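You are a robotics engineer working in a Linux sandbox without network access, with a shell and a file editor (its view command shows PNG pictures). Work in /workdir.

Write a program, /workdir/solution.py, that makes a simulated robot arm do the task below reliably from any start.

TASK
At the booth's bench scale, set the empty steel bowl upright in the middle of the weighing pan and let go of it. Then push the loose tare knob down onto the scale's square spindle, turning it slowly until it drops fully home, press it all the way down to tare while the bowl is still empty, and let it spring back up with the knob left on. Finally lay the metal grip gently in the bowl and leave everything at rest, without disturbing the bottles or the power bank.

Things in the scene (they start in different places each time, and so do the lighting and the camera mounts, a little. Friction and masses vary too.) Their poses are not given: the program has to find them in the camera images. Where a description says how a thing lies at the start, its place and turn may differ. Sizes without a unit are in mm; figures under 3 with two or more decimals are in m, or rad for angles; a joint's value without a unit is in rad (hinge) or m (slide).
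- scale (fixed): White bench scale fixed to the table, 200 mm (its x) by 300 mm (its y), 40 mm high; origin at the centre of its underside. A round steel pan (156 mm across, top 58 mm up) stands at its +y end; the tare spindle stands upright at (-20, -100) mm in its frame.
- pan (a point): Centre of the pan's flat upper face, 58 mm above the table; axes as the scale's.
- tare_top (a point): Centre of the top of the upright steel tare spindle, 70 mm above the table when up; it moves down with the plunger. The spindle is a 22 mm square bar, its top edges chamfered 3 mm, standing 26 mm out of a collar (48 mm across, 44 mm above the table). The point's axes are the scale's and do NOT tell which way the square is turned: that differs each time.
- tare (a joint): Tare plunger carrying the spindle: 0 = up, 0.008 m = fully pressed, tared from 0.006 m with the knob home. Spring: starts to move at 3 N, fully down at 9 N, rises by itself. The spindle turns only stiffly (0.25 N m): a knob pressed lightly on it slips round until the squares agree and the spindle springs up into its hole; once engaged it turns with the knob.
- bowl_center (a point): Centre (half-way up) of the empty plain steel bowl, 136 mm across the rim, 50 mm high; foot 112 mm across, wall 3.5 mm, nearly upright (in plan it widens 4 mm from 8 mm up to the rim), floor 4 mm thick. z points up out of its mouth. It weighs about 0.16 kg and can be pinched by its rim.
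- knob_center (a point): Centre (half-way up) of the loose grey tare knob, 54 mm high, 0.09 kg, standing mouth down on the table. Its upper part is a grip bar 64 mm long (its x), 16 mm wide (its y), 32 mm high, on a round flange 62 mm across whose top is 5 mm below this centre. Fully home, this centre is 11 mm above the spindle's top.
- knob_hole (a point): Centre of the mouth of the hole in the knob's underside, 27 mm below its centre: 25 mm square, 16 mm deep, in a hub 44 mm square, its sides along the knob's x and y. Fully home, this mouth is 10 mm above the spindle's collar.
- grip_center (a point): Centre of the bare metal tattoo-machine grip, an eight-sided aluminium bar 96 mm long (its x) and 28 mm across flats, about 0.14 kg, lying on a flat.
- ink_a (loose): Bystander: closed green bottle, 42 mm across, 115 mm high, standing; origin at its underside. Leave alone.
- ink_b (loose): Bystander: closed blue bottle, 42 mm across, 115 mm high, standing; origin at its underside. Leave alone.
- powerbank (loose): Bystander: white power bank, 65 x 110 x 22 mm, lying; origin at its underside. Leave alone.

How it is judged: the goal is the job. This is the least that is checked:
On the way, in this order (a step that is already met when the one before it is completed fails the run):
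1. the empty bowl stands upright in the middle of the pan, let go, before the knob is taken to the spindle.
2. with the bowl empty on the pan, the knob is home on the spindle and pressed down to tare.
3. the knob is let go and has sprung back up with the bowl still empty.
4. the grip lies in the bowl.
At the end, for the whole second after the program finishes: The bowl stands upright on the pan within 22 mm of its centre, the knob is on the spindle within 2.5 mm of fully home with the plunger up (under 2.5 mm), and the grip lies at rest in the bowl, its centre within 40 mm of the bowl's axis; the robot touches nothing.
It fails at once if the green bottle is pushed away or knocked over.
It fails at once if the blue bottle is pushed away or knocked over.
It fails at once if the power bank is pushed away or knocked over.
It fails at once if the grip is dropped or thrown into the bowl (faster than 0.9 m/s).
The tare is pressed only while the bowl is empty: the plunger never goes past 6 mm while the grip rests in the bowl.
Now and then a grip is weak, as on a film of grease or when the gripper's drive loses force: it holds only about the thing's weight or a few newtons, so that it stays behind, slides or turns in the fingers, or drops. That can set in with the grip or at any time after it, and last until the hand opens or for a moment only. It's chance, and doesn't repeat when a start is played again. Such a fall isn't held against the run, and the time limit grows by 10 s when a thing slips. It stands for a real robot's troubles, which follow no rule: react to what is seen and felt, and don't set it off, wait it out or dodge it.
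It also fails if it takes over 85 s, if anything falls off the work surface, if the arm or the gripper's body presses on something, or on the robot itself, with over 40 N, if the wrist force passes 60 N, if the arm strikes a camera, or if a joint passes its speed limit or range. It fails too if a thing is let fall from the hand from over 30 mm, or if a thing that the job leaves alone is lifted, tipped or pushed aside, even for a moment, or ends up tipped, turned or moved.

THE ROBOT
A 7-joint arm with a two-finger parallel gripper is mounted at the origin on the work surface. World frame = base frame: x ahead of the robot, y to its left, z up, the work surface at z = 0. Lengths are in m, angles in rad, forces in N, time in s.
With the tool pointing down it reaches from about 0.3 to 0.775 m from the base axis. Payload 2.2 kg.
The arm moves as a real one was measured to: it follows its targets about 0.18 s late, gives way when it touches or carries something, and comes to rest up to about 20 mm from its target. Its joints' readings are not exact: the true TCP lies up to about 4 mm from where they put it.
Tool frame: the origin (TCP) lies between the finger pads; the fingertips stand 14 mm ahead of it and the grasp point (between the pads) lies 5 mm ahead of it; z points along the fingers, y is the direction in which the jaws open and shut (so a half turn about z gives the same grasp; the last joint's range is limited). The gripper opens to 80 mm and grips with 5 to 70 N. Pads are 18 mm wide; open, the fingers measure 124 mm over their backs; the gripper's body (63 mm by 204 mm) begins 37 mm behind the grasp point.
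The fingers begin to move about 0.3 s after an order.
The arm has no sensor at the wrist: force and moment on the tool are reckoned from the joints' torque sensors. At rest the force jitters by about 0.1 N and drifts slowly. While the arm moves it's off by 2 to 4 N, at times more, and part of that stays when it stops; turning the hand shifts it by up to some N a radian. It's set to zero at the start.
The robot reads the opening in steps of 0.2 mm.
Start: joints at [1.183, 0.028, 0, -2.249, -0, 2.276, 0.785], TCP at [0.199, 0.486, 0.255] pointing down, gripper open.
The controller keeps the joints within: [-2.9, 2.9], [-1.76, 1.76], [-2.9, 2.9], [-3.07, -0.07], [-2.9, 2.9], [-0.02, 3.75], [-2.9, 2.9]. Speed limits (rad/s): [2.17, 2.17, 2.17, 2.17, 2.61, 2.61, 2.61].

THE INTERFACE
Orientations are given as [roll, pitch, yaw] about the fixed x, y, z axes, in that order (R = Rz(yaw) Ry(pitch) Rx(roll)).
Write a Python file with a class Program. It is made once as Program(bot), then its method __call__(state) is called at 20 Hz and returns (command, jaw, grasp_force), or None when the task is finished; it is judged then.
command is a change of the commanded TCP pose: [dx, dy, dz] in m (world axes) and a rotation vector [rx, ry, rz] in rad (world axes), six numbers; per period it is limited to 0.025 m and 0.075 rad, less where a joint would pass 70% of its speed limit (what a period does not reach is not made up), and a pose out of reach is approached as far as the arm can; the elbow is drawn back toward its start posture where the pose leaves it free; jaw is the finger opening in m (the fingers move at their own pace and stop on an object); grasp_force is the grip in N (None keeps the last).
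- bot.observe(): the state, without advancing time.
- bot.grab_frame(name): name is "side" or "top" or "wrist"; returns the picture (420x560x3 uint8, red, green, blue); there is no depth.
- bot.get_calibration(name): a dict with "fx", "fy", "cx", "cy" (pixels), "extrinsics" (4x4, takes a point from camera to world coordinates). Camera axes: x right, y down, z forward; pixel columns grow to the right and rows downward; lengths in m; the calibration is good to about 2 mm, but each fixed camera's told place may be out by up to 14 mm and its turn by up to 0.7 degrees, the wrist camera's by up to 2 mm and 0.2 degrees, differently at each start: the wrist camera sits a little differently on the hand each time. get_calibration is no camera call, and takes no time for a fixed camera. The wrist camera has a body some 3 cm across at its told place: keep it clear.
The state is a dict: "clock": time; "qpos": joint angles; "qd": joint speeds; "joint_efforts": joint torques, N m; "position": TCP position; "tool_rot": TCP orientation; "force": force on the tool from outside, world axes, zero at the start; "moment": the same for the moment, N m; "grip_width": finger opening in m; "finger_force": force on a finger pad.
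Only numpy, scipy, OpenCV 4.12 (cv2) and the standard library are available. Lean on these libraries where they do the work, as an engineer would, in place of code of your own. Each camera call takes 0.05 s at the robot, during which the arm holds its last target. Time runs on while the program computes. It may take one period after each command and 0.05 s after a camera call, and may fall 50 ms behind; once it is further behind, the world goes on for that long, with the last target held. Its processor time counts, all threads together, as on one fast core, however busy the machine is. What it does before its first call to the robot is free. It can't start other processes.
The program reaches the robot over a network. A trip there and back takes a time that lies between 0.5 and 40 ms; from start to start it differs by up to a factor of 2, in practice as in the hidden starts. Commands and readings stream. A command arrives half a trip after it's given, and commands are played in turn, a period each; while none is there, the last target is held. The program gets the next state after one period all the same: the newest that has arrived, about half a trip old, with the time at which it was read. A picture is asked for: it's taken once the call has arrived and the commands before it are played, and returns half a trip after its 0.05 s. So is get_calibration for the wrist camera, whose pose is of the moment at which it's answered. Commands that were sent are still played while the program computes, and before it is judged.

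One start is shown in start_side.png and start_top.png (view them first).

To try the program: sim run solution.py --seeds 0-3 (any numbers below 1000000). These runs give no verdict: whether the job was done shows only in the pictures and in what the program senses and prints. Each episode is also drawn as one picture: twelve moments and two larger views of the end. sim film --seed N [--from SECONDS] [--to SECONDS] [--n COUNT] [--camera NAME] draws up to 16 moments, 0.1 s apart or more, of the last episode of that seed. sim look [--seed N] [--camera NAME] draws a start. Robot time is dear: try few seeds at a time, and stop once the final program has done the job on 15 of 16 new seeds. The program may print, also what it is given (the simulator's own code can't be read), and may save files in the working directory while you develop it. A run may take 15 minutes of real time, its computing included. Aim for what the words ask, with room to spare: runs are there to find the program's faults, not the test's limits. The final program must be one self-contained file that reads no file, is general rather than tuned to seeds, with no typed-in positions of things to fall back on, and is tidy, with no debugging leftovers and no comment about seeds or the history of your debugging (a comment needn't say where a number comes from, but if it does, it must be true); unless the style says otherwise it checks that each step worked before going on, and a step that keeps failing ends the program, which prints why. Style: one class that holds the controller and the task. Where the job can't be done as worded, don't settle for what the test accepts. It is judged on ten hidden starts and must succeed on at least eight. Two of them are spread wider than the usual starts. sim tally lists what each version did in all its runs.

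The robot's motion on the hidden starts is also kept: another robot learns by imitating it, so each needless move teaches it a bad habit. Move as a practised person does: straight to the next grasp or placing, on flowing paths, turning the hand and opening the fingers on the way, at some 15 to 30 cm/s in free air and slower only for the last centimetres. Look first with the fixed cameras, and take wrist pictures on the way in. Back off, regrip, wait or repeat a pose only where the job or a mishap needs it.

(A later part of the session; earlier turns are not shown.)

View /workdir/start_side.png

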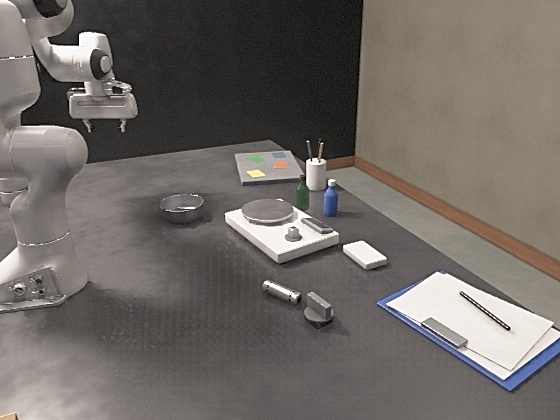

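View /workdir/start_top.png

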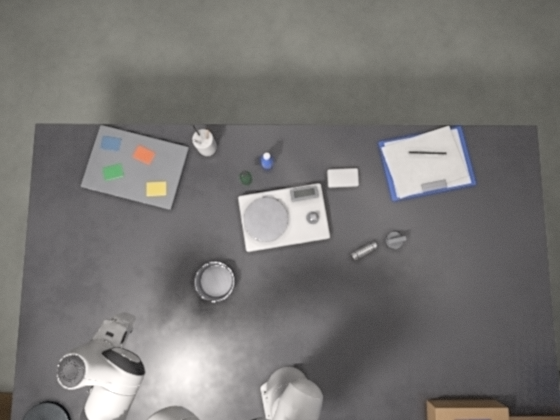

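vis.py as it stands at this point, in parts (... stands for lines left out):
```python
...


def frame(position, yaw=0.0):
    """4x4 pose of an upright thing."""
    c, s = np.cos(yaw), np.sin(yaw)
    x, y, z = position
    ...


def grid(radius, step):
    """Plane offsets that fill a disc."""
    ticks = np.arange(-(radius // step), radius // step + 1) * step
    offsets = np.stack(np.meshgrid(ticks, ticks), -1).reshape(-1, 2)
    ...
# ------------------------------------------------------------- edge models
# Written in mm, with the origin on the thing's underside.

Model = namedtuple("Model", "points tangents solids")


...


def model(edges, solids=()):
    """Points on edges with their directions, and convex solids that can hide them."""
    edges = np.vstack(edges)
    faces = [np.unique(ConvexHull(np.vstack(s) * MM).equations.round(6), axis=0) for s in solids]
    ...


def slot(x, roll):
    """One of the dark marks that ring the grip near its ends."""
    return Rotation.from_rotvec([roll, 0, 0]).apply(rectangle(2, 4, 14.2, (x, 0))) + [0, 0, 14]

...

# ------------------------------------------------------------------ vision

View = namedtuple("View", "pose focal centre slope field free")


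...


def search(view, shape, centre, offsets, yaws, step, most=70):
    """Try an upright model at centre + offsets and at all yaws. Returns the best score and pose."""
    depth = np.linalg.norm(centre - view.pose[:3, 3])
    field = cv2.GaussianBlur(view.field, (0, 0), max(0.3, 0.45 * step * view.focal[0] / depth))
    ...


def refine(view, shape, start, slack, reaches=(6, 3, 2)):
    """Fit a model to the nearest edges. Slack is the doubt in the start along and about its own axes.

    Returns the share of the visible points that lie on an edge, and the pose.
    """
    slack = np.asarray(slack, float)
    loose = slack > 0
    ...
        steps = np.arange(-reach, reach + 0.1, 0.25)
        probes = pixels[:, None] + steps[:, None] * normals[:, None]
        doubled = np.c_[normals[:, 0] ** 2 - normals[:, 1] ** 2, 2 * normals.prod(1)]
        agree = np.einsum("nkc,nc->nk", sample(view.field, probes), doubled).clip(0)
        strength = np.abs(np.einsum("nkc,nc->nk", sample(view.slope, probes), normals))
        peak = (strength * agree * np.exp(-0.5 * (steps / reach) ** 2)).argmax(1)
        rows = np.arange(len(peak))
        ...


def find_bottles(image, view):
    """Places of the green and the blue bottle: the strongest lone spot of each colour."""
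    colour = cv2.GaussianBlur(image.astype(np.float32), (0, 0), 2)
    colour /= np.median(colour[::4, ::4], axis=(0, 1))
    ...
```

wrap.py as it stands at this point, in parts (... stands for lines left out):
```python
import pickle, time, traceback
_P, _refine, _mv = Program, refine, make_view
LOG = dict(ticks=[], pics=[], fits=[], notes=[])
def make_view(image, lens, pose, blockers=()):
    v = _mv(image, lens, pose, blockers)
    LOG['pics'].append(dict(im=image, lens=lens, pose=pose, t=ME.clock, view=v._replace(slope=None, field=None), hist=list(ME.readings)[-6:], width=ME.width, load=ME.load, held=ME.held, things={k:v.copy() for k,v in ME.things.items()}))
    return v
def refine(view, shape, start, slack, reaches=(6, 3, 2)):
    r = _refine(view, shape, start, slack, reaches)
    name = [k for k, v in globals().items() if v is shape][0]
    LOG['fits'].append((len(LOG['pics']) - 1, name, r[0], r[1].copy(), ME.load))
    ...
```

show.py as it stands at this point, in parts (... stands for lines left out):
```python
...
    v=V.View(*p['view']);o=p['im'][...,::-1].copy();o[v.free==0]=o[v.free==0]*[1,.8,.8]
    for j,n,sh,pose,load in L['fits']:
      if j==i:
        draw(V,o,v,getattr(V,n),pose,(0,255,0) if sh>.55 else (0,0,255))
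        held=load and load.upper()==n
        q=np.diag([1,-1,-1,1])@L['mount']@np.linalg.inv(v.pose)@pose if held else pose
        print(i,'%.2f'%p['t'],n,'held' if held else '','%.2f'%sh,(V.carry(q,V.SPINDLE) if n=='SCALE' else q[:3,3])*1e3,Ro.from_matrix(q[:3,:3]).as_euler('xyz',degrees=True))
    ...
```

```bash
cd /workdir; cat > vis.py <<'E'
"""Set the bowl on the scale, tare it with the loose knob, and lay the grip in the bowl.

Things are found by matching edge models: first in the two fixed cameras, then in wrist pictures
taken on the way in.
"""
from collections import deque, namedtuple
from itertools import product

import cv2
import numpy as np
from scipy import ndimage
from scipy.optimize import least_squares
from scipy.spatial import ConvexHull
from scipy.spatial.transform import Rotation

cv2.setNumThreads(1)

MM = 1e-3
PAN = np.array([0, 65, 58]) * MM            # middle of the pan's face, in the scale's frame
SPINDLE = np.array([-20, -100, 0]) * MM     # the spindle's axis at table height, in the scale's frame
SPINDLE_TOP = 70 * MM
HOME = 54 * MM                              # height of the knob's mouth when it is home, plunger up
BOWL_FLOOR = 4 * MM

# ---------------------------------------------------------------- geometry


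def frame(position, yaw=0.0):
    """4x4 pose of an upright thing."""
    c, s = np.cos(yaw), np.sin(yaw)
    x, y, z = position
    return np.array([[c, -s, 0, x], [s, c, 0, y], [0, 0, 1, z], [0, 0, 0, 1]])


def rigid(position, rotation):
    pose = frame(position)
    pose[:3, :3] = rotation.as_matrix()
    return pose


def hand_frame(pose):
    """4x4 pose from [x, y, z, roll, pitch, yaw], where roll and pitch are zero for a hand pointing down."""
    return rigid(pose[:3], Rotation.from_euler("xyz", pose[3:] + [np.pi, 0, 0]))


def carry(pose, points):
    return np.asarray(points) @ pose[:3, :3].T + pose[:3, 3]


def yaw_of(pose):
    return np.arctan2(pose[1, 0], pose[0, 0])


def wrap(angle, period=2 * np.pi):
    return (angle + period / 2) % period - period / 2


def grid(radius, step):
    """Plane offsets that fill a disc."""
    ticks = np.arange(-(radius // step), radius // step + 1) * step
    offsets = np.stack(np.meshgrid(ticks, ticks), -1).reshape(-1, 2)
    return offsets[np.hypot(*offsets.T) <= radius + 1e-9]


def table_places(step, farthest=0.78):
    places = grid(farthest, step)
    return places[(np.hypot(*places.T) > 0.28) & (places[:, 0] > 0.15)]


def variations(pose, pivot, *ranges):
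    """A pose shifted along and turned about its own axes at a pivot, by all combinations of six ranges."""
    changes = np.stack(np.meshgrid(*ranges), -1).reshape(-1, 6)
    moves = np.tile(np.eye(4), (len(changes), 1, 1))
    moves[:, :3, :3] = Rotation.from_rotvec(changes[:, 3:]).as_matrix()
    moves[:, :3, 3] = changes[:, :3] + pivot - moves[:, :3, :3] @ pivot
    return pose @ moves


# ------------------------------------------------------------------ shapes
# Written in mm, with the origin on the thing's underside.

Model = namedtuple("Model", "points tangents solids")


def circle(radius, z, centre=(0, 0), count=24):
    a = np.arange(count) * 2 * np.pi / count
    return np.c_[centre[0] + radius * np.cos(a), centre[1] + radius * np.sin(a), np.full(count, z)]


def rectangle(half_x, half_y, z, centre=(0, 0)):
    signs = np.array([[1, 1], [-1, 1], [-1, -1], [1, -1]])
    return np.c_[centre + signs * [half_x, half_y], np.full(4, z)]


def octagon(x, apothem):
    """A cross-section of the grip."""
    a = (np.arange(8) + 0.5) * np.pi / 4
    radius = apothem / np.cos(np.pi / 8)
    return np.c_[np.full(8, x), radius * np.cos(a), 14 + radius * np.sin(a)]


def slot(x, roll):
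    """One of the dark marks that ring the grip near its ends."""
    return Rotation.from_rotvec([roll, 0, 0]).apply(rectangle(2, 4, 14.2, (x, 0))) + [0, 0, 14]


def ring(radius, z, count, centre=(0, 0)):
    points = circle(radius, z, centre, count)
    return np.c_[points, np.cross([0, 0, 1], points - [*centre, z]) / radius]


def line(start, end, step):
    start, span = np.array(start, float), np.subtract(end, start)
    length = np.linalg.norm(span)
    count = max(1, round(length / step))
    points = start + np.outer((np.arange(count) + 1) / (count + 1), span)
    return np.c_[points, np.tile(span / length, (count, 1))]


def outline(corners, step):
    return np.vstack([line(a, b, step) for a, b in zip(corners, np.roll(corners, -1, 0))])


def model(edges, solids=()):
    """Points on edges with their directions, and convex solids that can hide them."""
    edges = np.vstack(edges)
    faces = [np.unique(ConvexHull(np.vstack(s) * MM).equations.round(6), axis=0) for s in solids]
    return Model(edges[:, :3] * MM, edges[:, 3:], faces)


PAN_XY, SPINDLE_XY = PAN[:2] / MM, SPINDLE[:2] / MM
SCREEN = np.array([[57.5, -123.2, 56.4], [84.1, -123.2, 49.8], [84.1, -47, 49.8], [57.5, -47, 56.4]])
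SCALE_AFAR = model([outline(rectangle(98.7, 148.5, 39), 10), ring(76.7, 57.5, 40, PAN_XY), ring(24, 44, 24, SPINDLE_XY)])
SCALE = model(
    [outline(rectangle(98.7, 148.5, 39), 8), outline(rectangle(99.5, 149.5, 7), 14), ring(76.7, 57.5, 64, PAN_XY),
     ring(24, 43.5, 48, SPINDLE_XY), outline(SCREEN, 6)],
    [[rectangle(98, 148, 6), rectangle(98, 148, 39)], [circle(76, 50, PAN_XY), circle(76, 57, PAN_XY)],
     [circle(15, 44, SPINDLE_XY), circle(15, 68, SPINDLE_XY)]])
SQUARE = model(
    [outline(rectangle(8, 8, 70), 2), outline(rectangle(11, 11, 67), 2), outline(rectangle(11, 11, 44), 4)]
    + [line(c, c + [0, 0, 23], 4) for c in rectangle(11, 11, 44)],
    [[rectangle(11, 11, 44), rectangle(11, 11, 67), rectangle(8, 8, 70)]])
BOWL = model([ring(67.5, 49.5, 60), ring(65, 49.5, 60), ring(55, 4, 40)])
BOWL_AFAR = model([ring(69, 49, 40), ring(63, 50, 40), ring(55, 4, 20)])
KNOB_SOLIDS = [[rectangle(31.3, 7.3, 22), rectangle(31.3, 7.3, 53.3)], [circle(30.5, 17), circle(30.5, 21)],
               [rectangle(21.7, 21.7, 0.3), rectangle(21.7, 21.7, 17)]]
KNOB = model(
    [ring(30.6, 21, 48), outline(rectangle(31.3, 7.3, 53.3), 3), outline(rectangle(21.7, 21.7, 0.3), 8)]
    + [line(c, c + [0, 0, 31], 6) for c in rectangle(31.3, 7.3, 22)], KNOB_SOLIDS)
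# In the hand, the flange and the hub are sharper than the rounded bar and nearer to the hole.
KNOB_HELD = model(
    [ring(30.6, 21, 120), outline(rectangle(31.3, 7.3, 53.3), 4), outline(rectangle(21.7, 21.7, 0.3), 1.2)]
    + [line(c, c + [0, 0, 15], 2) for c in rectangle(21.7, 21.7, 0.3)], KNOB_SOLIDS)
GRIP = model(
    [line([-44, y, 17], [44, y, 17], 6) for y in (-14.2, 14.2)]
    + [outline(slot(x, roll), 2.7) for x in (-33, 33) for roll in np.arange(-2, 3) * np.pi / 4]
    + [outline(octagon(x, 11.5), 5) for x in (-47.5, 47.5)],
    [[octagon(-44, 14), octagon(44, 14), octagon(-47.5, 11.5), octagon(47.5, 11.5)]])
# From afar the grip is a bundle of streaks. The cross-lines past its ends count against longer streaks.
GRIP_AFAR = model(
    [line(a, b, 9) for a, b in zip(octagon(-46, 12.5), octagon(46, 12.5))]
    + [outline(octagon(x, 13), 5) for x in (-47, 47)] + [line([x, -16, 14], [x, 16, 14], 6) for x in (-62, 62)],
    [[octagon(-46, 12.5), octagon(46, 12.5)]])
BANK = model([outline(rectangle(32.5, 55, 21), 6)])

# For the fixed cameras: model, angle after which it looks the same, turns tried, and step between places.
AFAR = {
    "scale": (SCALE_AFAR, 2 * np.pi, 40, 18 * MM),
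    "bowl": (BOWL_AFAR, 0, 1, 6 * MM),
    "bank": (BANK, np.pi, 10, 12 * MM),
    "knob": (KNOB, np.pi, 8, 6 * MM),
    "grip": (GRIP_AFAR, np.pi, 12, 7 * MM),
}
NEAR = {"scale": SCALE, "bowl": BOWL, "knob": KNOB, "grip": GRIP}

# For keeping clear of things: rounded boxes as (centre, half x, half y, corner radius, top).
BULK = {
    "scale": [((0, 0), 100, 150, 0, 40), (PAN_XY, 0, 0, 78, 58), (SPINDLE_XY, 0, 0, 16, 70), ((70, -85), 24, 50, 0, 59)],
    "bowl": [((0, 0), 0, 0, 68, 50)],
    "knob": [((0, 0), 0, 0, 32, 22), ((0, 0), 32, 8, 0, 54)],
    "grip": [((0, 0), 48, 14, 0, 28)],
    "bank": [((0, 0), 33, 55, 0, 22)],
    "green": [((0, 0), 0, 0, 27, 117)],
    "blue": [((0, 0), 0, 0, 27, 117)],
}
# Undersides of the gripper's body and of the wrist camera, in the tool frame.
PALM = np.vstack([outline(rectangle(32, 102, -32), 14)[:, :3], rectangle(32, 102, -32),
                  rectangle(18, 18, -58, (73, -24))]) * MM


def bulk_points(name, pose, margin=0.0):
    """Corner points of a thing's bulk, grown by a margin."""
    points = []
    for centre, half_x, half_y, radius, top in BULK[name]:
        plan = rectangle(half_x, half_y, 0, centre)[:, None] + circle(radius + margin / MM, 0, count=16)
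        plan = np.unique(plan.reshape(-1, 3), axis=0)
        points += [plan, plan + [0, 0, top]]
    return carry(pose, np.vstack(points) * MM)


def finger_points(opening):
    """Corner points of each finger, in the tool frame."""
    half = opening / MM / 2
    finger = np.vstack([rectangle(10, 6, 14.5, (0, half + 5.5)), rectangle(12, 11.5, -20, (0, half + 11))]) * MM
    return [finger, finger * [1, -1, 1]]


# ------------------------------------------------------------------ vision

View = namedtuple("View", "pose focal centre slope field free", defaults=(None, None, None))


def camera(lens, pose):
    return View(pose, np.array([lens["fx"], lens["fy"]]), np.array([lens["cx"], lens["cy"]]))


def make_view(image, lens, pose):
    """Edge maps of a picture, and the mask of the pixels that are not blanked."""
    grey = cv2.GaussianBlur(cv2.cvtColor(image, cv2.COLOR_RGB2GRAY).astype(np.float32), (0, 0), 0.8)
    free = np.zeros(grey.shape, np.uint8)
    free[3:-3, 3:-3] = 1
    gx, gy = (cv2.Sobel(grey, cv2.CV_32F, *order, scale=1 / 8) for order in ((1, 0), (0, 1)))
    power = gx * gx + gy * gy
    weight = free / (power + 12 * np.median(power[::6, ::6]) + 0.1)
    # The field holds the doubled edge angle, so that it is blind to which side is the brighter.
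    field = cv2.merge([(gx * gx - gy * gy) * weight, 2 * gx * gy * weight])
    return camera(lens, pose)._replace(slope=cv2.merge([gx, gy]), field=field, free=free)


def project(view, points):
    local = (np.asarray(points) - view.pose[:3, 3]) @ view.pose[:3, :3]
    return local[..., :2] / np.maximum(local[..., 2:], 0.01) * view.focal + view.centre


def blank(view, points):
    """Blank the part of a view that the hull of some points takes up."""
    hull = cv2.convexHull(project(view, points).round().astype(np.int32))
    for layer in (view.field, view.free):
        cv2.fillConvexPoly(layer, hull, (0, 0))


def sample(layer, pixels):
    return cv2.remap(layer, pixels.astype(np.float32), None, cv2.INTER_LINEAR)


def shown(view, points):
    """Which points fall on pixels that are not blanked."""
    return sample(view.free, project(view, points)[None])[0] > 0


def pixels_per_metre(view, position):
    return view.focal[0] / np.linalg.norm(position - view.pose[:3, 3])


def blurred_field(view, position, step):
    return cv2.GaussianBlur(view.field, (0, 0), max(0.3, 0.45 * step * pixels_per_metre(view, position)))


def unhidden(view, shape, pose):
    """The model's points, and their tangents, that its own solids do not hide."""
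    rays = carry(np.linalg.inv(pose), view.pose[:3, 3]) - shape.points
    seen = np.ones(len(rays), bool)
    for faces in shape.solids:
        rate = rays @ faces[:, :3].T
        reach = -(shape.points @ faces[:, :3].T + faces[:, 3] + 0.3 * MM) / np.where(rate == 0, 1e-12, rate)
        seen &= np.where(rate < 0, reach, 0).max(1) >= np.where(rate >= 0, reach, 1).min(1)
    return shape.points[seen], shape.tangents[seen]


def trace(view, points, tangents, poses):
    """Pixels of edge points at one or many poses, the edges' normals there, and those with doubled angle."""
    pixels, ahead = (project(view, p @ np.swapaxes(poses[..., :3, :3], -1, -2) + poses[..., None, :3, 3])
                     for p in (points, points + tangents * MM))
    ny, nx = np.moveaxis((pixels - ahead) * [1, -1], -1, 0)
    nx, ny = np.array([nx, ny]) / (np.hypot(nx, ny) + 1e-9)
    return pixels, np.stack([nx, ny], -1), np.stack([nx * nx - ny * ny, 2 * nx * ny], -1)


def search(view, shape, centre, offsets, yaws, step, most=70):
    """Try an upright model at centre + offsets and at all yaws. Returns the best score and pose."""
    field = blurred_field(view, centre, step)
    shifts = (offsets @ view.pose[:2, :3]).astype(np.float32)
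    best = -np.inf, None
    for yaw in yaws:
        pose = frame(centre, yaw)
        points, tangents = unhidden(view, shape, pose)
        stride = -(-len(points) // most)
        points, tangents = points[::stride], tangents[::stride]
        doubled = trace(view, points, tangents, pose)[2].astype(np.float32).ravel()
        local = ((carry(pose, points) - view.pose[:3, 3]) @ view.pose[:3, :3]).astype(np.float32)
        x, y, z = (shifts[:, None, i] + local[:, i] for i in range(3))
        u, v = (a / z * float(f) + float(c) for a, f, c in zip((x, y), view.focal, view.centre))
        scores = cv2.remap(field, u, v, cv2.INTER_LINEAR).reshape(len(shifts), -1) @ doubled / len(points)
        if scores.max() > best[0]:
            best = scores.max(), frame(centre + [*offsets[scores.argmax()], 0], yaw)
    return best


def polish(view, shape, pose, radius, swing, step, most=150):
    """Search about a pose."""
    turns = np.linspace(-swing, swing, 7 if swing else 1)
    return search(view, shape, pose[:3, 3], grid(radius, step), yaw_of(pose) + turns, step, most)


def sweep(view, shape, places, yaws, step, level=0.0):
    """The three poses at which a model matches best among many places, tile by tile."""
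    size = np.abs(shape.points[:, :2]).max() * pixels_per_metre(view, np.r_[places.mean(0), level])
    busy = cv2.blur(cv2.magnitude(*cv2.split(view.field)), (int(2.4 * size),) * 2)
    pixels = project(view, np.c_[places, np.full(len(places), level + shape.points[:, 2].mean())])
    busy = ndimage.map_coordinates(busy, pixels.T[::-1], order=0)
    places = places[busy > np.median(busy)]
    tiles = np.round(places / (50 * step)) @ [1, 1000]
    found = []
    for tile in np.unique(tiles):
        centre = places[tiles == tile].mean(0)
        found.append(search(view, shape, np.r_[centre, level], places[tiles == tile] - centre, yaws, step, 45))
    return [pose for _, pose in sorted(found, key=lambda match: -match[0])[:3]]


def best_of(view, shape, poses, step):
    """The best score and pose among any poses that lie near each other."""
    middle = poses[len(poses) // 2]
    points, tangents = unhidden(view, shape, middle)
    keep = np.flatnonzero(shown(view, carry(middle, points)))
    if len(keep) < 10:
        return 0.0, middle
    keep = keep[::-(-len(keep) // 60)]
    pixels, _, doubled = trace(view, points[keep], tangents[keep], poses)
    scores = (sample(blurred_field(view, middle[:3, 3], step), pixels) * doubled).sum(2).mean(1)
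    return scores.max(), poses[scores.argmax()]


def refine(view, shape, start, slack, least=25):
    """Fit a model to the nearest edges. Slack is the doubt in the start along and about its own axes.

    Returns the share of the shown points that lie on an edge (zero if under `least` show), and the pose.
    """
    slack = np.asarray(slack, float)
    loose = slack > 0

    def moved(values):
        change = np.zeros(6)
        change[loose] = values * slack[loose]
        return start @ rigid(change[:3], Rotation.from_rotvec(change[3:]))

    values, share = np.zeros(loose.sum()), 0.0
    near = 0.9 + 0.35 * MM * pixels_per_metre(view, start[:3, 3])
    for reach in (3 * near, 1.5 * near):
        pose = moved(values)
        points, tangents = unhidden(view, shape, pose)
        seen = shown(view, carry(pose, points))
        if seen.sum() < least:
            return 0.0, start
        points = points[seen]
        pixels, normals, doubled = trace(view, points, tangents[seen], pose)
        steps = np.arange(-reach, reach, 0.25)
        probes = pixels[:, None] + steps[:, None] * normals[:, None]
        agree = np.einsum("nkc,nc->nk", sample(view.field, probes), doubled).clip(0)
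        strength = np.abs(np.einsum("nkc,nc->nk", sample(view.slope, probes), normals))
        peaks = np.arange(len(points)), (strength * agree * np.exp(-0.5 * (steps / reach) ** 2)).argmax(1)
        edges, trust = probes[peaks], agree[peaks]

        def misses(values):
            return ((project(view, carry(moved(values), points)) - edges) * normals).sum(1)

        values = least_squares(lambda v: np.r_[trust * misses(v) / (0.3 * reach), v], values,
                               loss="soft_l1", max_nfev=5, xtol=1e-3, ftol=1e-3).x
        share = np.mean((trust > 0.4) & (np.abs(misses(values)) < near))
    return share, moved(values)


def find_bottles(image, view):
    """Places of the green and the blue bottle: the strongest lone spot of each colour."""
    colour = cv2.GaussianBlur(image.astype(np.float32), (0, 0), 2)
    colour /= np.median(colour[::4, ::4], axis=(0, 1))
    colour /= colour.sum(2, keepdims=True) + 0.3
    around = cv2.circle(np.zeros((25, 25), np.uint8), (12, 12), 12, 1)
    places = table_places(4 * MM, 0.95)
    pixels = project(view, np.c_[places, np.full(len(places), 0.055)])
    red, green, blue = cv2.split(colour)
    return [places[ndimage.map_coordinates(tint - cv2.dilate(tint, around), pixels.T[::-1], order=1).argmax()]
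            for tint in (2 * green - red - blue, 2 * blue - red - green)]
E
cat > ctl.py <<'E'


# ------------------------------------------------------------------ motion

PERIOD = 0.05
LAGS = np.array([0.15, 0.245, 0.34])    # the arm is near the mean of its targets of these ages
SHUTTER = 0.055                         # age of a picture when the camera call returns
TRIES = 4

# The TCP's place in the thing's frame and the hand's roll there, the fingers' gap before and after
# closing, the squeeze, and other grasps for tight places as (shift along x, rise, roll).
Hold = namedtuple("Hold", "point roll opening width squeeze others")
HOLDS = {
    "bowl": Hold(np.array([0, -65.2, 39]) * MM, 0.095, 30 * MM, 4 * MM, 50, []),
    "knob": Hold(np.array([0, 0, 40]) * MM, 0.0, 42 * MM, 16 * MM, 40,
                 [(0, 6 * MM, 0), (0, 12 * MM, 0)]),
    "grip": Hold(np.array([0, 0, 22.5]) * MM, 0.0, 48 * MM, 28 * MM, 40,
                 list(product(np.arange(-2, 3) * 12 * MM, [1.5 * MM], [-0.2, 0, 0.2]))),
}


def progress(time, span):
    """Share of a stroke that is done: an even speed between two soft ramps."""
    ramp = min(0.55, 0.62 * span)

    def run_up(time):
        u = np.clip(time / ramp, 0, 1)
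        return ramp * u ** 3 * (1 - u / 2) + np.maximum(time - ramp, 0)

    return (run_up(time) - run_up(time - span + ramp)) / (span - ramp)


def pace(change):
    """Seconds for a stroke in free air."""
    cruise = max(np.linalg.norm(change[:3]) / 0.27, np.abs(change[3:]).max() / 1.1)
    return cruise + min(0.55, 0.35 + 2 * cruise)


def up(height):
    return np.array([0, 0, height, 0, 0, 0])


def turn(angle):
    return np.array([0, 0, 0, 0, 0, angle])


class Program:
    """The task is a generator that yields once a period. It steers by adding smooth, overlapping
    strokes to a reference pose [x, y, z, roll, pitch, yaw]. A step that goes wrong raises RuntimeError.
    """

    def __init__(self, bot):
        self.bot = bot
        self.task = self.run()
        self.jaw, self.squeeze = 0.08, 40
        self.poses, self.forces = deque(maxlen=20), deque(maxlen=20)
        self.sense(bot.observe())
        self.lens = bot.get_calibration("wrist")
        self.mount = np.linalg.inv(hand_frame(self.pose)) @ self.lens["extrinsics"]
        self.picture_time = -np.inf

        self.rest_pose, self.base, self.sent = self.pose.copy(), self.pose.copy(), self.pose.copy()
        self.strokes, self.now = [], 0.0
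        self.wanted = deque([(self.clock, self.pose.copy())], maxlen=20)
        self.trim, self.error = np.zeros(6), np.zeros(6)
        self.firm = np.ones(6)      # 1 on the axes whose tracking error is worked off, 0 on those that give

        self.things = {}            # name: pose in the world
        self.rough = set()          # things the wrist camera has yet to find
        self.fixed_error = None     # where the wrist camera finds things, less where the fixed ones do
        self.square = 0j            # sightings of the spindle's square, summed with their angle times four
        self.load = None            # name of the thing in the hand
        self.held = None            # its pose in the tool frame
        self.held_width = 0.0
        self.picked_at = None
        self.tared = False

    def __call__(self, state):
        self.sense(state)
        try:
            next(self.task)
        except StopIteration:
            return None
        except RuntimeError as reason:
            print("Giving up:", reason)
            return None
        return self.command(), self.jaw, self.squeeze

    # ------------------------------------------------------------ controller

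    def sense(self, state):
        roll, pitch, yaw = state["tool_rot"]
        if self.poses:
            yaw = self.pose[5] + wrap(yaw - self.pose[5])
        self.pose = np.r_[state["position"], wrap(roll - np.pi), pitch, yaw]
        self.clock, self.width, self.pinch = state["clock"], state["grip_width"], state["finger_force"]
        self.poses.append((self.clock, self.pose))
        self.forces.append((self.clock, np.array(state["force"])))

    def recall(self, history, ages):
        """The mean of a history's values at some ages."""
        times, values = zip(*history)
        return np.array([np.interp(self.clock - np.asarray(ages), times, axis).mean() for axis in np.transpose(values)])

    def reference(self, ahead=0.0):
        return self.base + sum(np.multiply.outer(progress(self.now + ahead - start, span), change)
                               for start, span, change in self.strokes)

    def goal(self):
        return self.base + sum(change for _, _, change in self.strokes)

    def time_left(self):
        return max((start + span - self.now for start, span, _ in self.strokes), default=0.0)

    def steer(self, change, span=None, delay=0.0):
        self.strokes.append((self.now + delay, span or pace(change), change))

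    def correct(self, goal):
        """Bend the path under way toward a better known goal."""
        change = goal - self.goal()
        self.steer(change, max(pace(change), min(0.7, self.time_left())))

    def halt(self):
        self.base, self.strokes = self.reference(), []

    def command(self):
        """Follow the reference, and work off the error that friction and load leave in the arm."""
        self.now += np.clip(self.clock - self.wanted[-1][0], PERIOD, 1.6 * PERIOD)
        reference = self.reference()
        self.wanted.append((self.clock, reference))
        expected = self.recall(self.wanted, LAGS)
        # At speed most of the error is doubt about the lag, so it counts for less.
        calm = 1 / (1 + (np.linalg.norm((reference - expected) * [1, 1, 1, 0.2, 0.2, 0.2]) / 0.03) ** 2)
        limit = np.array([0.01] * 3 + [0.05] * 3)
        error = calm * np.clip(expected - self.pose, -limit, limit)
        self.error += self.firm * 0.5 * (error - self.error)
        self.trim = np.clip(self.trim + self.firm * 2.5 * PERIOD * error, -2.5 * limit, 2.5 * limit)
        step = reference + self.trim + 0.4 * self.error - self.sent
        step /= max(1, np.linalg.norm(step[:3]) / 0.022, np.linalg.norm(step[3:]) / 0.068)
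        spin = hand_frame(self.sent + step)[:3, :3] @ hand_frame(self.sent)[:3, :3].T
        self.sent = self.sent + step
        return np.r_[step[:3], Rotation.from_matrix(spin).as_rotvec()]

    def finish(self, early=0.0):
        """Let the strokes run until that long before their end."""
        while self.time_left() > early:
            yield

    def wait_for(self, done, seconds):
        end = self.clock + seconds
        while not done() and self.clock < end:
            yield
        return done()

    def lift_force(self):
        return self.recall(self.forces, [0, 0.05])[2]

    def sinking(self):
        """The hand's downward speed."""
        return (self.recall(self.poses, 0.15)[2] - self.pose[2]) / 0.15

    def push(self, zero, force, speed):
        """One period of a downward move that ends in a steady push. Returns the force felt.

        The force reading is coarse, so the target's lead over the hand is kept within bounds too.
        """
        self.firm[2] = 0
        felt, lead = self.lift_force() - zero, self.pose[2] - self.reference()[2]
        rate = np.clip(1.3 * (1 - felt / force), -0.5, 1)
        if lead < 6 * MM:
            rate = 1
        elif lead > 9 * MM + force * 2 * MM:
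            rate = min(rate, 0)
        self.base = self.base - up(rate * speed * PERIOD)
        return felt

    def check_free(self):
        if np.linalg.norm(self.recall(self.forces, 0) - self.recall(self.forces, 0.5)) > 14:
            raise RuntimeError("the hand bumped into something")

    def check_hold(self):
        if abs(self.width - self.held_width) > 2 * MM:
            raise RuntimeError(f"the {self.load} slipped")

    # -------------------------------------------------------------- planning

    def clearance(self, poses, ignore=None):
        """Least distance from the hand and its load to the things around, for each pose."""
        points = np.vstack([PALM, *finger_points(max(self.jaw, self.held_width))])
        if self.load:
            points = np.vstack([points, bulk_points(self.load, self.held)])
        turns = Rotation.from_euler("xyz", poses[:, 3:] + [np.pi, 0, 0]).as_matrix()
        points = points @ turns.transpose(0, 2, 1) + poses[:, None, :3]
        least = np.full(len(poses), np.inf) if ignore else points[..., 2].min(1)
        for name, pose in self.things.items():
            if name not in (ignore, self.load):
                local = (points - pose[:3, 3]) @ pose[:3, :3] / MM
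                for centre, half_x, half_y, radius, top in BULK[name]:
                    out = np.abs(local[..., :2] - centre) - [half_x, half_y]
                    beside = np.hypot(out[..., 0].clip(0), out[..., 1].clip(0)) + out.max(2).clip(max=0) - radius
                    least = np.minimum(least, np.maximum(beside, local[..., 2] - top).min(1) * MM)
        return least

    def choose(self, poses, costs, ignore, room):
        """Index of the cheapest pose that leaves room and that the arm reaches with ease."""
        poses = np.array(poses)
        twist = poses[:, 5] - np.arctan2(poses[:, 1], poses[:, 0])
        return np.argmin(costs + 400 * (room - self.clearance(poses, ignore)).clip(0)
                         + 50 * (np.hypot(*poses[:, :2].T) - 0.73).clip(0) + 100 * ((twist < -1.9) | (twist > 2.3)))

    def travel(self, goal):
        """Go on to a pose along the quickest arc that keeps clear."""
        start = self.goal()
        across = (goal - start) * [1, 1, 0, 1, 1, 1]
        span, plans = pace(across), []
        for extra in (0, 0.015, 0.03, 0.05, 0.08, 0.12):
            top = max(start[2], goal[2]) + extra
            rise, fall = up(top - start[2]), up(goal[2] - top)
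            rising = pace(rise) if rise[2] > MM else max(self.time_left(), 0)
            for wait, late in product((0, 0.25, 0.5, 0.8) if rising else (0,),
                                      (None, 0, 0.25, 0.5, 0.8) if fall[2] < -MM else (None,)):
                begin = wait * rising
                drop = max(pace(fall), span) if late is None else pace(fall)
                sink = max(begin + span - (1 - (late or 0)) * drop, 0.6 * pace(rise) * (extra > 0))
                plans.append((max(begin + span, sink + drop) + 8 * extra,
                              [(0, pace(rise), rise), (begin, span, across), (sink, drop, fall)]))
        times = np.linspace(0, span, 18)[1:-1]
        share = progress(times, span)
        # Next to either end, the hand need only be as far from things as it has strayed from that end.
        strayed = np.minimum(share, 1 - share) * np.linalg.norm(across * [1, 1, 1, 0, 0, 0.1])
        best = -np.inf, None
        for _, strokes in sorted(plans, key=lambda plan: plan[0]):
            ahead = strokes[1][0] + times
            poses = self.reference(ahead) + sum(np.outer(progress(ahead - a, b), change) for a, b, change in strokes)
            spare = (self.clearance(poses) - np.minimum(0.018, strayed))[strayed > 2 * MM].min(initial=1)
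            if spare > best[0]:
                best = spare, strokes
            if spare >= 0:
                break
        for delay, span, change in best[1]:
            self.steer(change, span, delay)

    def grasp_pose(self, name, yaw, shift, rise, roll):
        hold, thing = HOLDS[name], self.things[name]
        if name != "bowl":
            yaw += wrap(yaw_of(thing) - yaw, np.pi)
        point = carry(frame([0, 0, 0], yaw - yaw_of(thing)), hold.point + [shift, -roll * 9 * MM, rise])
        return np.r_[carry(thing, point), hold.roll + roll, 0, yaw]

    def placing_pose(self, position, yaw):
        """The hand's pose at a yaw that stands the load at a position."""
        pose = np.array([0, 0, 0, HOLDS[self.load].roll, 0, yaw])
        if self.load == "knob":
            pose[4] = np.arcsin(self.held[0, 2]) * -1
        load = hand_frame(pose) @ self.held
        pose[:3] = position - load[:3, 3]
        return pose

    def pan(self):
        return carry(self.things["scale"], PAN)

    def spindle(self, height=0.0):
        return carry(self.things["scale"], SPINDLE + [0, 0, height])

    # ---------------------------------------------------------- fixed cameras

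    def survey(self, names):
        """Find things with the two fixed cameras."""
        images = [self.bot.grab_frame(name) for name in ("top", "side")]
        lenses = [self.bot.get_calibration(name) for name in ("top", "side")]
        top, side = (make_view(image, lens, np.array(lens["extrinsics"])) for image, lens in zip(images, lenses))
        if self.fixed_error is not None:
            top.pose[:3, 3] += self.fixed_error
        if not self.things:
            for name, place in zip(("green", "blue"), find_bottles(images[0], top)):
                self.things[name] = frame([*place, 0])
            self.rough |= set(self.things)
        for name, (shape, period, turns, step) in AFAR.items():
            if name in names:
                places, yaws = table_places(step, 0.92 if name == "bank" else 0.78), np.arange(turns) * period / turns
                guesses = sweep(top, shape, places, yaws, step)
                if name == "knob":
                    guesses += sweep(side, shape, places, yaws, step)
                matches = [polish(top, shape, pose, 0.02, 0.7 * period / turns, 2.5 * MM) for pose in guesses]
                reach = 0.09 if name == "scale" else 0.024
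                scores = [score + polish(side, shape, pose, reach, 0.3 * period / turns, reach / 12)[0]
                          for score, pose in matches]
                if max(scores) < 0.85 and name != "bank":
                    raise RuntimeError(f"the fixed cameras do not show the {name}")
                self.things[name] = polish(top, shape, matches[np.argmax(scores)][1], 3 * MM, 0.1 * period / turns, MM)[1]
                self.rough.add(name)
            pose = self.things[name]
            if name == "scale":
                # The side camera is shifted until it agrees with the top one about the scale.
                side.pose[:3, 3] += pose[:3, 3] - polish(side, shape, pose, 0.09, 0, 3 * MM)[1][:3, 3]
            blank(top, bulk_points(name, pose, 5 * MM))

    # ----------------------------------------------------------- wrist camera

    def picture_due(self):
        return self.clock - self.picture_time > 0.3

    def snap(self):
        """A wrist picture with the fingers blanked, and the hand's frame at that moment."""
        image = self.bot.grab_frame("wrist")
        self.sense(self.bot.observe())
        self.picture_time = self.clock
        hand = hand_frame(self.recall(self.poses, SHUTTER))
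        view = make_view(image, self.lens, hand @ self.mount)
        for points in finger_points(self.width):
            blank(view, carry(hand, points))
        return view, hand

    def in_sight(self, shape, pose):
        """Share of a model that a wrist picture taken now would have in its frame."""
        u, v = project(camera(self.lens, hand_frame(self.pose) @ self.mount), carry(pose, shape.points)).T
        return np.mean((u > 5) & (u < 555) & (v > 5) & (v < 380))

    def sight(self, view, name):
        """Update where a thing stands from a wrist picture. Returns whether it was seen."""
        shape, pose = NEAR[name], self.things[name]
        swing = {"bowl": 0, "scale": 0.012}.get(name, 0.08)
        if name in self.rough:
            turns = np.arange(-7, 7) * np.pi / 14 if name == "knob" else np.unique(np.linspace(-2, 2, 5) * swing)
            radius = 0.045 if self.fixed_error is None else 0.024
            pose = search(view, shape, pose[:3, 3], grid(radius, 2.5 * MM), yaw_of(pose) + turns, 2.5 * MM, 120)[1]
        pose = polish(view, shape, pose, 6 * MM, swing, 1.2 * MM)[1]
        share, pose = refine(view, shape, pose, [3 * MM, 3 * MM, 0 if name == "grip" else 2 * MM, 0, 0, swing],
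                             60 if name == "scale" else 40)
        if share < 0.55:
            return False
        if name in self.rough:
            self.rough.remove(name)
            if name == "scale" or self.fixed_error is None:
                shift = pose[:3, 3] - self.things[name][:3, 3]
                self.fixed_error = shift + (0 if self.fixed_error is None else self.fixed_error)
                for other in self.rough:
                    self.things[other][:3, 3] += shift
        self.things[name] = pose
        return True

    def sight_scale(self, view):
        """Update the scale, and the turn of the spindle's square if that shows."""
        if self.load != "bowl":
            blank(view, bulk_points("bowl", self.things["bowl"], 3 * MM))
        if not self.sight(view, "scale"):
            return False
        foot = self.spindle()
        if shown(view, foot + SQUARE.points).mean() > 0.9:
            score, pose = search(view, SQUARE, foot, grid(1.5 * MM, 0.7 * MM), np.radians(np.arange(0, 90, 6)), MM, 200)
            pose = refine(view, SQUARE, pose, [MM, MM, 0, 0, 0, 0.1])[1]
            self.square += (score * pixels_per_metre(view, foot)) ** 2 * np.exp(4j * yaw_of(pose))
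        return True

    def sight_load(self, view, hand):
        """Update how the load sits in the fingers, then blank it."""
        shape = KNOB_HELD if self.load == "knob" else NEAR[self.load]
        pose, pivot = hand @ self.held, np.linalg.inv(self.held)[:3, 3]
        few = np.linspace(-3, 3, 7) * MM
        score, near = best_of(view, shape, variations(pose, pivot, few, few[1:-1], few[2:-2], 0, 0, 0), MM)
        far_score, far = best_of(view, shape, variations(near, pivot, 2 * few, 0, np.arange(-16, 9, 2) * MM, 0,
                                                         np.linspace(-0.42, 0.42, 13), 0), MM)
        if far_score > 1.4 * score and far_score > 0.2:
            pose = far
        elif self.load != "bowl":
            pose = near
        if self.load == "knob":
            share, fitted = refine(view, shape, pose, [2 * MM, 2 * MM, 1.5 * MM, 0, 0, 0])
            pose = fitted if share > 0.4 else hand @ self.held
        self.held = np.linalg.inv(hand) @ pose
        blank(view, bulk_points(self.load, pose, 2 * MM))

    # ---------------------------------------------------------------- skills

    def pick(self, name, then_yaw):
        """Reach for a thing, looking on the way in, and close on it."""
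        hold = HOLDS[name]
        self.jaw, self.squeeze = hold.opening, hold.squeeze
        yaws = np.arange(-2.6, 3, 0.1) if name == "bowl" else yaw_of(self.things[name]) + np.arange(-2, 3) * np.pi
        grasps = np.array([(yaw, *other) for yaw in yaws for other in [(0, 0, 0)] + hold.others])
        costs = ((grasps[:, 0] - self.pose[5]) ** 2 + (grasps[:, 0] - then_yaw) ** 2) / 2
        grasp = grasps[self.choose([self.grasp_pose(name, *grasp) for grasp in grasps],
                                   costs + np.abs(grasps[:, 1:]) @ [30, 60, 6], name, 0.012)]
        hover = up(0.055)
        self.travel(self.grasp_pose(name, *grasp) + hover)
        seen = False
        while not seen or self.time_left() > 0.55:
            self.check_free()
            if self.time_left() < -0.8:
                raise RuntimeError(f"the {name} is not where it was expected")
            if self.picture_due():
                spindle = name == "knob" and self.in_sight(SQUARE, frame(self.spindle())) == 1
                target = self.in_sight(NEAR[name], self.things[name]) > 0.9 or self.time_left() < 0.3
                if spindle or target:
                    view, _ = self.snap()
                    if spindle:
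                        self.sight_scale(view)
                    if target and self.sight(view, name):
                        seen = True
                        self.correct(self.grasp_pose(name, *grasp) + hover)
            yield
        self.steer(-0.75 * hover, 0.8)
        self.steer(-0.25 * hover, 0.8, 0.4)
        while self.time_left() > 0.15:
            self.check_free()
            if self.picture_due() and self.time_left() > 0.5 and self.sight(self.snap()[0], name):
                self.correct(self.grasp_pose(name, *grasp))
            yield
        self.jaw = 0.0
        yield from self.wait_for(lambda: self.width < hold.width + 6 * MM or self.pinch > 5, 1.2)
        self.firm[:] = 0
        tight = yield from self.wait_for(lambda: self.pinch > 0.5 * hold.squeeze, 0.4)
        self.firm[:] = 1
        if not tight or abs(self.width - hold.width) > 2.5 * MM:
            raise RuntimeError(f"the fingers have no firm hold on the {name}")
        # Closing centres the thing between the pads and squares it to them.
        square_hand = hand_frame(np.array([0, 0, 0, hold.roll, 0, 0]))
        along, _, height = carry(np.linalg.inv(frame(self.pose[:3], self.pose[5])), self.things[name][:3, 3])
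        self.held = np.linalg.inv(square_hand) @ frame([along, -hold.point[1], height])
        self.load, self.held_width, self.picked_at = name, self.width, self.pose.copy()

    def bring(self, aim, look):
        """Carry the load to the pose that aim() gives, watching the load and the destination."""
        self.travel(aim())
        self.picture_time = self.clock + 0.2
        while self.time_left() > 0.4:
            self.check_hold()
            self.check_free()
            if self.picture_due():
                view, hand = self.snap()
                self.check_hold()
                self.sight_load(view, hand)
                look(view)
                self.correct(aim())
            yield

    def touch_down(self, height):
        """Feel the way down until the load rests, which it should with the hand at this height."""
        zero, end = self.recall(self.forces, [0, 0.1, 0.2])[2], self.clock + 2.5
        while self.pose[2] > height - 0.008 and self.clock < end:
            felt = self.push(zero, 8, 0.025)
            if felt > 6 or self.pose[2] < height + 3 * MM and (felt > 2.5 or self.sinking() < 0.003):
                return
            yield

    def set_down(self, aim, look):
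        """Lower the load onto its place, with a last look on the way."""
        fall = aim() + up(4 * MM) - self.goal()
        self.steer(fall, pace(fall) + 0.25)
        while self.time_left() > 0.2:
            self.check_hold()
            if self.picture_due() and self.time_left() > 0.45:
                view, hand = self.snap()
                self.sight_load(view, hand)
                look(view)
                self.correct(aim() + up(4 * MM))
            yield
        yield from self.touch_down(aim()[2])

    def release(self, opening):
        """Open the fingers and start to draw them up."""
        self.things[self.load] = hand_frame(self.pose) @ self.held
        self.jaw, self.firm[:] = opening, 0
        if not (yield from self.wait_for(lambda: self.width > min(self.held_width + 3 * MM, opening - MM), 1.2)):
            raise RuntimeError("the fingers do not open")
        self.load, self.held_width = None, 0.0
        self.steer(up(self.pose[2] + 0.06 - self.goal()[2]))
        yield from self.finish(0.4)
        self.firm[:] = 1

    def confirm(self, name, level):
        """On the way up, check that the thing just let go is where it belongs."""
        self.things[name] = frame([*self.things[name][:2, 3], level], yaw_of(self.things[name]))
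        yield from self.finish(0.05)
        for _ in range(3):
            if self.sight(self.snap()[0], name):
                if self.in_place(name):
                    return
                break
            self.rough.add(name)
            yield from self.wait_for(self.picture_due, 1)
        raise RuntimeError(f"the {name} is not in its place")

    def in_place(self, name):
        place, within, height = {
            "bowl": (self.pan(), 12 * MM, 6 * MM),
            "knob": (self.spindle(HOME), 6 * MM, 6 * MM),
            "grip": (self.things["bowl"][:3, 3] + [0, 0, BOWL_FLOOR], 25 * MM, 15 * MM),
        }[name]
        off = self.things[name][:3, 3] - place
        return np.hypot(*off[:2]) < within and abs(off[2]) < height and (name != "knob" or self.tared)

    # ------------------------------------------------------------------ task

    def place_bowl(self):
        outward = np.arctan2(*self.pan()[1::-1])
        yield from self.pick("bowl", outward)
        yaws = np.arange(-2, 2, 0.1)
        yaw = yaws[self.choose([self.placing_pose(self.pan(), yaw) for yaw in yaws], (yaws - outward) ** 2, "scale", 0.015)]
        yield from self.bring(lambda: self.placing_pose(self.pan(), yaw) + up(0.024), self.sight_scale)
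        yield from self.set_down(lambda: self.placing_pose(self.pan(), yaw), self.sight_scale)
        yield from self.release(HOLDS["bowl"].opening)
        yield from self.confirm("bowl", self.pan()[2])

    def mouth(self):
        """Where the held knob's mouth is, from the spindle's foot."""
        return (hand_frame(self.pose) @ self.held)[:3, 3] - self.spindle()

    def seat_knob(self, way):
        """Push the knob lightly onto the spindle, turning it slowly whenever it stops, until it drops."""
        zero, end = self.recall(self.forces, [0, 0.1, 0.2])[2], self.clock + 9
        start = self.base[5]
        while self.mouth()[2] > HOME + 4 * MM:
            self.check_hold()
            if self.clock > end or abs(self.base[5] - start) > 1.9:
                raise RuntimeError("the knob does not drop home")
            self.push(zero, 5, 0.028)
            if self.mouth()[2] < SPINDLE_TOP + 3 * MM:
                self.firm[:] = 0
                self.base = self.base + turn(way * 0.35 * PERIOD * np.clip(1.2 - self.sinking() / 0.012, 0, 1))
            yield
        return zero

    def press_knob(self, zero):
        """Press the plunger to its stop, then ease it back up."""
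        end = self.clock + 3
        while self.push(zero, 20, 0.045) < 13 or self.sinking() > 0.004:
            if self.clock > end:
                break
            yield
        felt, depth = self.lift_force() - zero, HOME - self.mouth()[2]
        self.steer(up(self.pose[2] + 3 * MM - self.goal()[2]), 0.5)
        yield from self.finish()
        if felt < 10 or depth < 4 * MM:
            raise RuntimeError("the knob does not go all the way down")
        self.tared = True

    def tare(self):
        yield from self.pick("knob", 0.0)
        yaws = np.angle(self.square) / 4 + np.arange(-4, 5) * np.pi / 2
        yaw = yaws[self.choose([self.placing_pose(self.spindle(HOME - 8 * MM), yaw) for yaw in yaws],
                               np.abs(yaws - self.pose[5]) + 0.6 * np.abs(yaws), "scale", 0.006)]
        # The knob arrives a little short of the turn at which the squares were seen to agree.
        way = np.copysign(1, yaw - self.pose[5])

        def aim(above):
            return self.placing_pose(self.spindle(SPINDLE_TOP + above), yaw - way * 0.25)

        yield from self.bring(lambda: aim(0.024), self.sight_scale)
        self.steer(aim(5 * MM) - self.goal(), 1.0)
        yield from self.finish(0.5)
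        view, hand = self.snap()
        self.sight_load(view, hand)
        self.sight_scale(view)
        self.correct(aim(5 * MM))
        yield from self.finish(0.1)
        yield from self.wait_for(lambda: np.hypot(*self.mouth()[:2]) < 1.3 * MM, 1.0)
        zero = yield from self.seat_knob(way)
        yield from self.press_knob(zero)
        yield from self.release(HOLDS["knob"].opening)
        yield from self.confirm("knob", self.spindle(HOME)[2])

    def lay_grip(self):
        def aim(yaw):
            return self.placing_pose(self.things["bowl"][:3, 3] + [0, 0, BOWL_FLOOR], yaw)

        def look(view):
            if self.in_sight(BOWL, self.things["bowl"]) > 0.6:
                self.sight(view, "bowl")

        yield from self.pick("grip", 0.0)
        yaws = np.arange(-2, 2, 0.05)
        yaw = yaws[self.choose([aim(yaw) for yaw in yaws], np.abs(yaws - self.pose[5]) + 0.3 * np.abs(yaws), "bowl", 0.015)]
        yield from self.bring(lambda: aim(yaw) + up(0.068), look)
        yield from self.set_down(lambda: aim(yaw), look)
        yield from self.release(42 * MM)
        yield from self.confirm("grip", self.things["bowl"][2, 3] + BOWL_FLOOR)

    def recover(self, name):
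        raise RuntimeError("no recovery")
        yield

    def run(self):
        self.survey(AFAR)
        for name, step in (("bowl", self.place_bowl), ("knob", self.tare), ("grip", self.lay_grip)):
            for _ in range(TRIES):
                try:
                    yield from step()
                    break
                except RuntimeError as reason:
                    print(f"At {self.clock:.1f} s {reason}.")
                yield from self.recover(name)
                if self.in_place(name):
                    break
            else:
                raise RuntimeError(f"the step with the {name} keeps failing")
        yield from self.finish(-0.3)
        print("Done.")
E
python3 - <<'E'
s=open('/workdir/wrap.py').read()
s=s.replace("def make_view(image, lens, pose, blockers=()):\n    v = _mv(image, lens, pose, blockers)","def make_view(image, lens, pose):\n    v = _mv(image, lens, pose)").replace("ME.readings","ME.poses")
s=s.replace("def refine(view, shape, start, slack, reaches=(6, 3, 2)):\n    r = _refine(view, shape, start, slack, reaches)","""_best = best_of
def best_of(view, shape, poses, step):
    r = _best(view, shape, poses, step)
    LOG['fits'].append((len(LOG['pics']) - 1, [k for k, v in globals().items() if v is shape][0], -r[0], r[1].copy(), ME.load))
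    return r
def refine(view, shape, start, slack, least=25):
    r = _refine(view, shape, start, slack, least)""")
open('/workdir/wrap.py','w').write(s)
s=open('/workdir/dbg.py').read().replace("V.facing","V.unhidden");open('/workdir/dbg.py','w').write(s)
s=open('/workdir/show.py').read().replace("load.upper()==n","n.startswith(load.upper())").replace("(0,255,0) if sh>.55 else (0,0,255)","(0,255,0) if sh>.55 else (0,0,255) if sh>=0 else (0,255,255)");open('/workdir/show.py','w').write(s)
E
./go.sh 0; python3 show.py 0 p
```

View /workdir/pics/w.png

```text
seed 0: ran (10.77 s, 0.48 s of it while the program computed)
  peaks (forces smoothed over 0.04 s; joint_speed as a share of its limit): {'wrist_N': 3.04, 'joint_speed': 0.36}
    At 9.5 s the bowl is not in its place.
    Giving up: no recovery
1 run
seed 0 drawn, picture: /workdir/pics/film_29_0.png
2 2.33 BOWL  0.78 [523.7 471.0  -0.6] [0.0 0.0 0.0]
3 2.70 BOWL  0.68 [524.3 472.3  -0.4] [0.0 0.0 0.0]
4 3.11 BOWL  0.69 [521.9 473.4  -1.0] [0.0 0.0 0.0]
5 4.77 BOWL held -0.14 [ -1.1  63.3 -43.7] [-5.4  0.0  0.0]
5 4.77 BOWL held -0.26 [  7.6  61.9 -58.5] [ -5.7 -16.0   1.6]
5 4.77 SCALE  0.00 [ 514.1 -170.9   -0.6] [  0.0   0.0 -15.0]
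6 5.18 BOWL held -0.26 [  6.9  60.8 -59.6] [ -5.7 -16.0   1.6]
6 5.18 BOWL held -0.29 [ -7.7  61.3 -54.9] [-5.5 -4.0  0.4]
6 5.18 SCALE  0.00 [ 514.1 -170.9   -0.6] [  0.0   0.0 -15.0]
7 5.60 BOWL held -0.23 [  6.6  60.9 -58.7] [ -5.7 -16.0   1.6]
7 5.60 BOWL held -0.26 [ -0.3  60.6 -62.1] [ -5.6 -12.0   1.2]
7 5.60 SCALE  0.00 [ 505.7 -142.6   -0.6] [  0.0   0.0 -14.7]
8 5.97 BOWL held -0.23 [  7.6  61.9 -58.5] [ -5.7 -16.0   1.6]
8 5.97 BOWL held -0.26 [-16.9  62.6 -51.4] [-5.5  4.0 -0.4]
8 5.97 SCALE  0.00 [ 523.4 -143.3   -0.6] [  0.0   0.0 -13.8]
9 6.38 BOWL held -0.24 [  6.6  60.9 -58.7] [ -5.7 -16.0   1.6]
9 6.38 BOWL held -0.25 [ -0.3  60.6 -62.1] [ -5.6 -12.0   1.2]
9 6.38 SCALE  0.00 [ 528.6 -142.8   -0.6] [  0.0   0.0 -14.5]
10 6.79 BOWL held -0.22 [  6.6  60.9 -58.7] [ -5.7 -16.0   1.6]
10 6.79 BOWL held -0.22 [ -0.3  60.6 -62.1] [ -5.6 -12.0   1.2]
10 6.79 SCALE  0.76 [ 524.4 -140.2   -1.8] [  0.0   0.0 -15.5]
11 9.10 BOWL  0.24 [581.8  10.7  56.2] [ 0.0  0.0 -0.4]
12 9.47 BOWL  0.82 [571.6  10.3  55.8] [ 0.0  0.0 -0.4]
```

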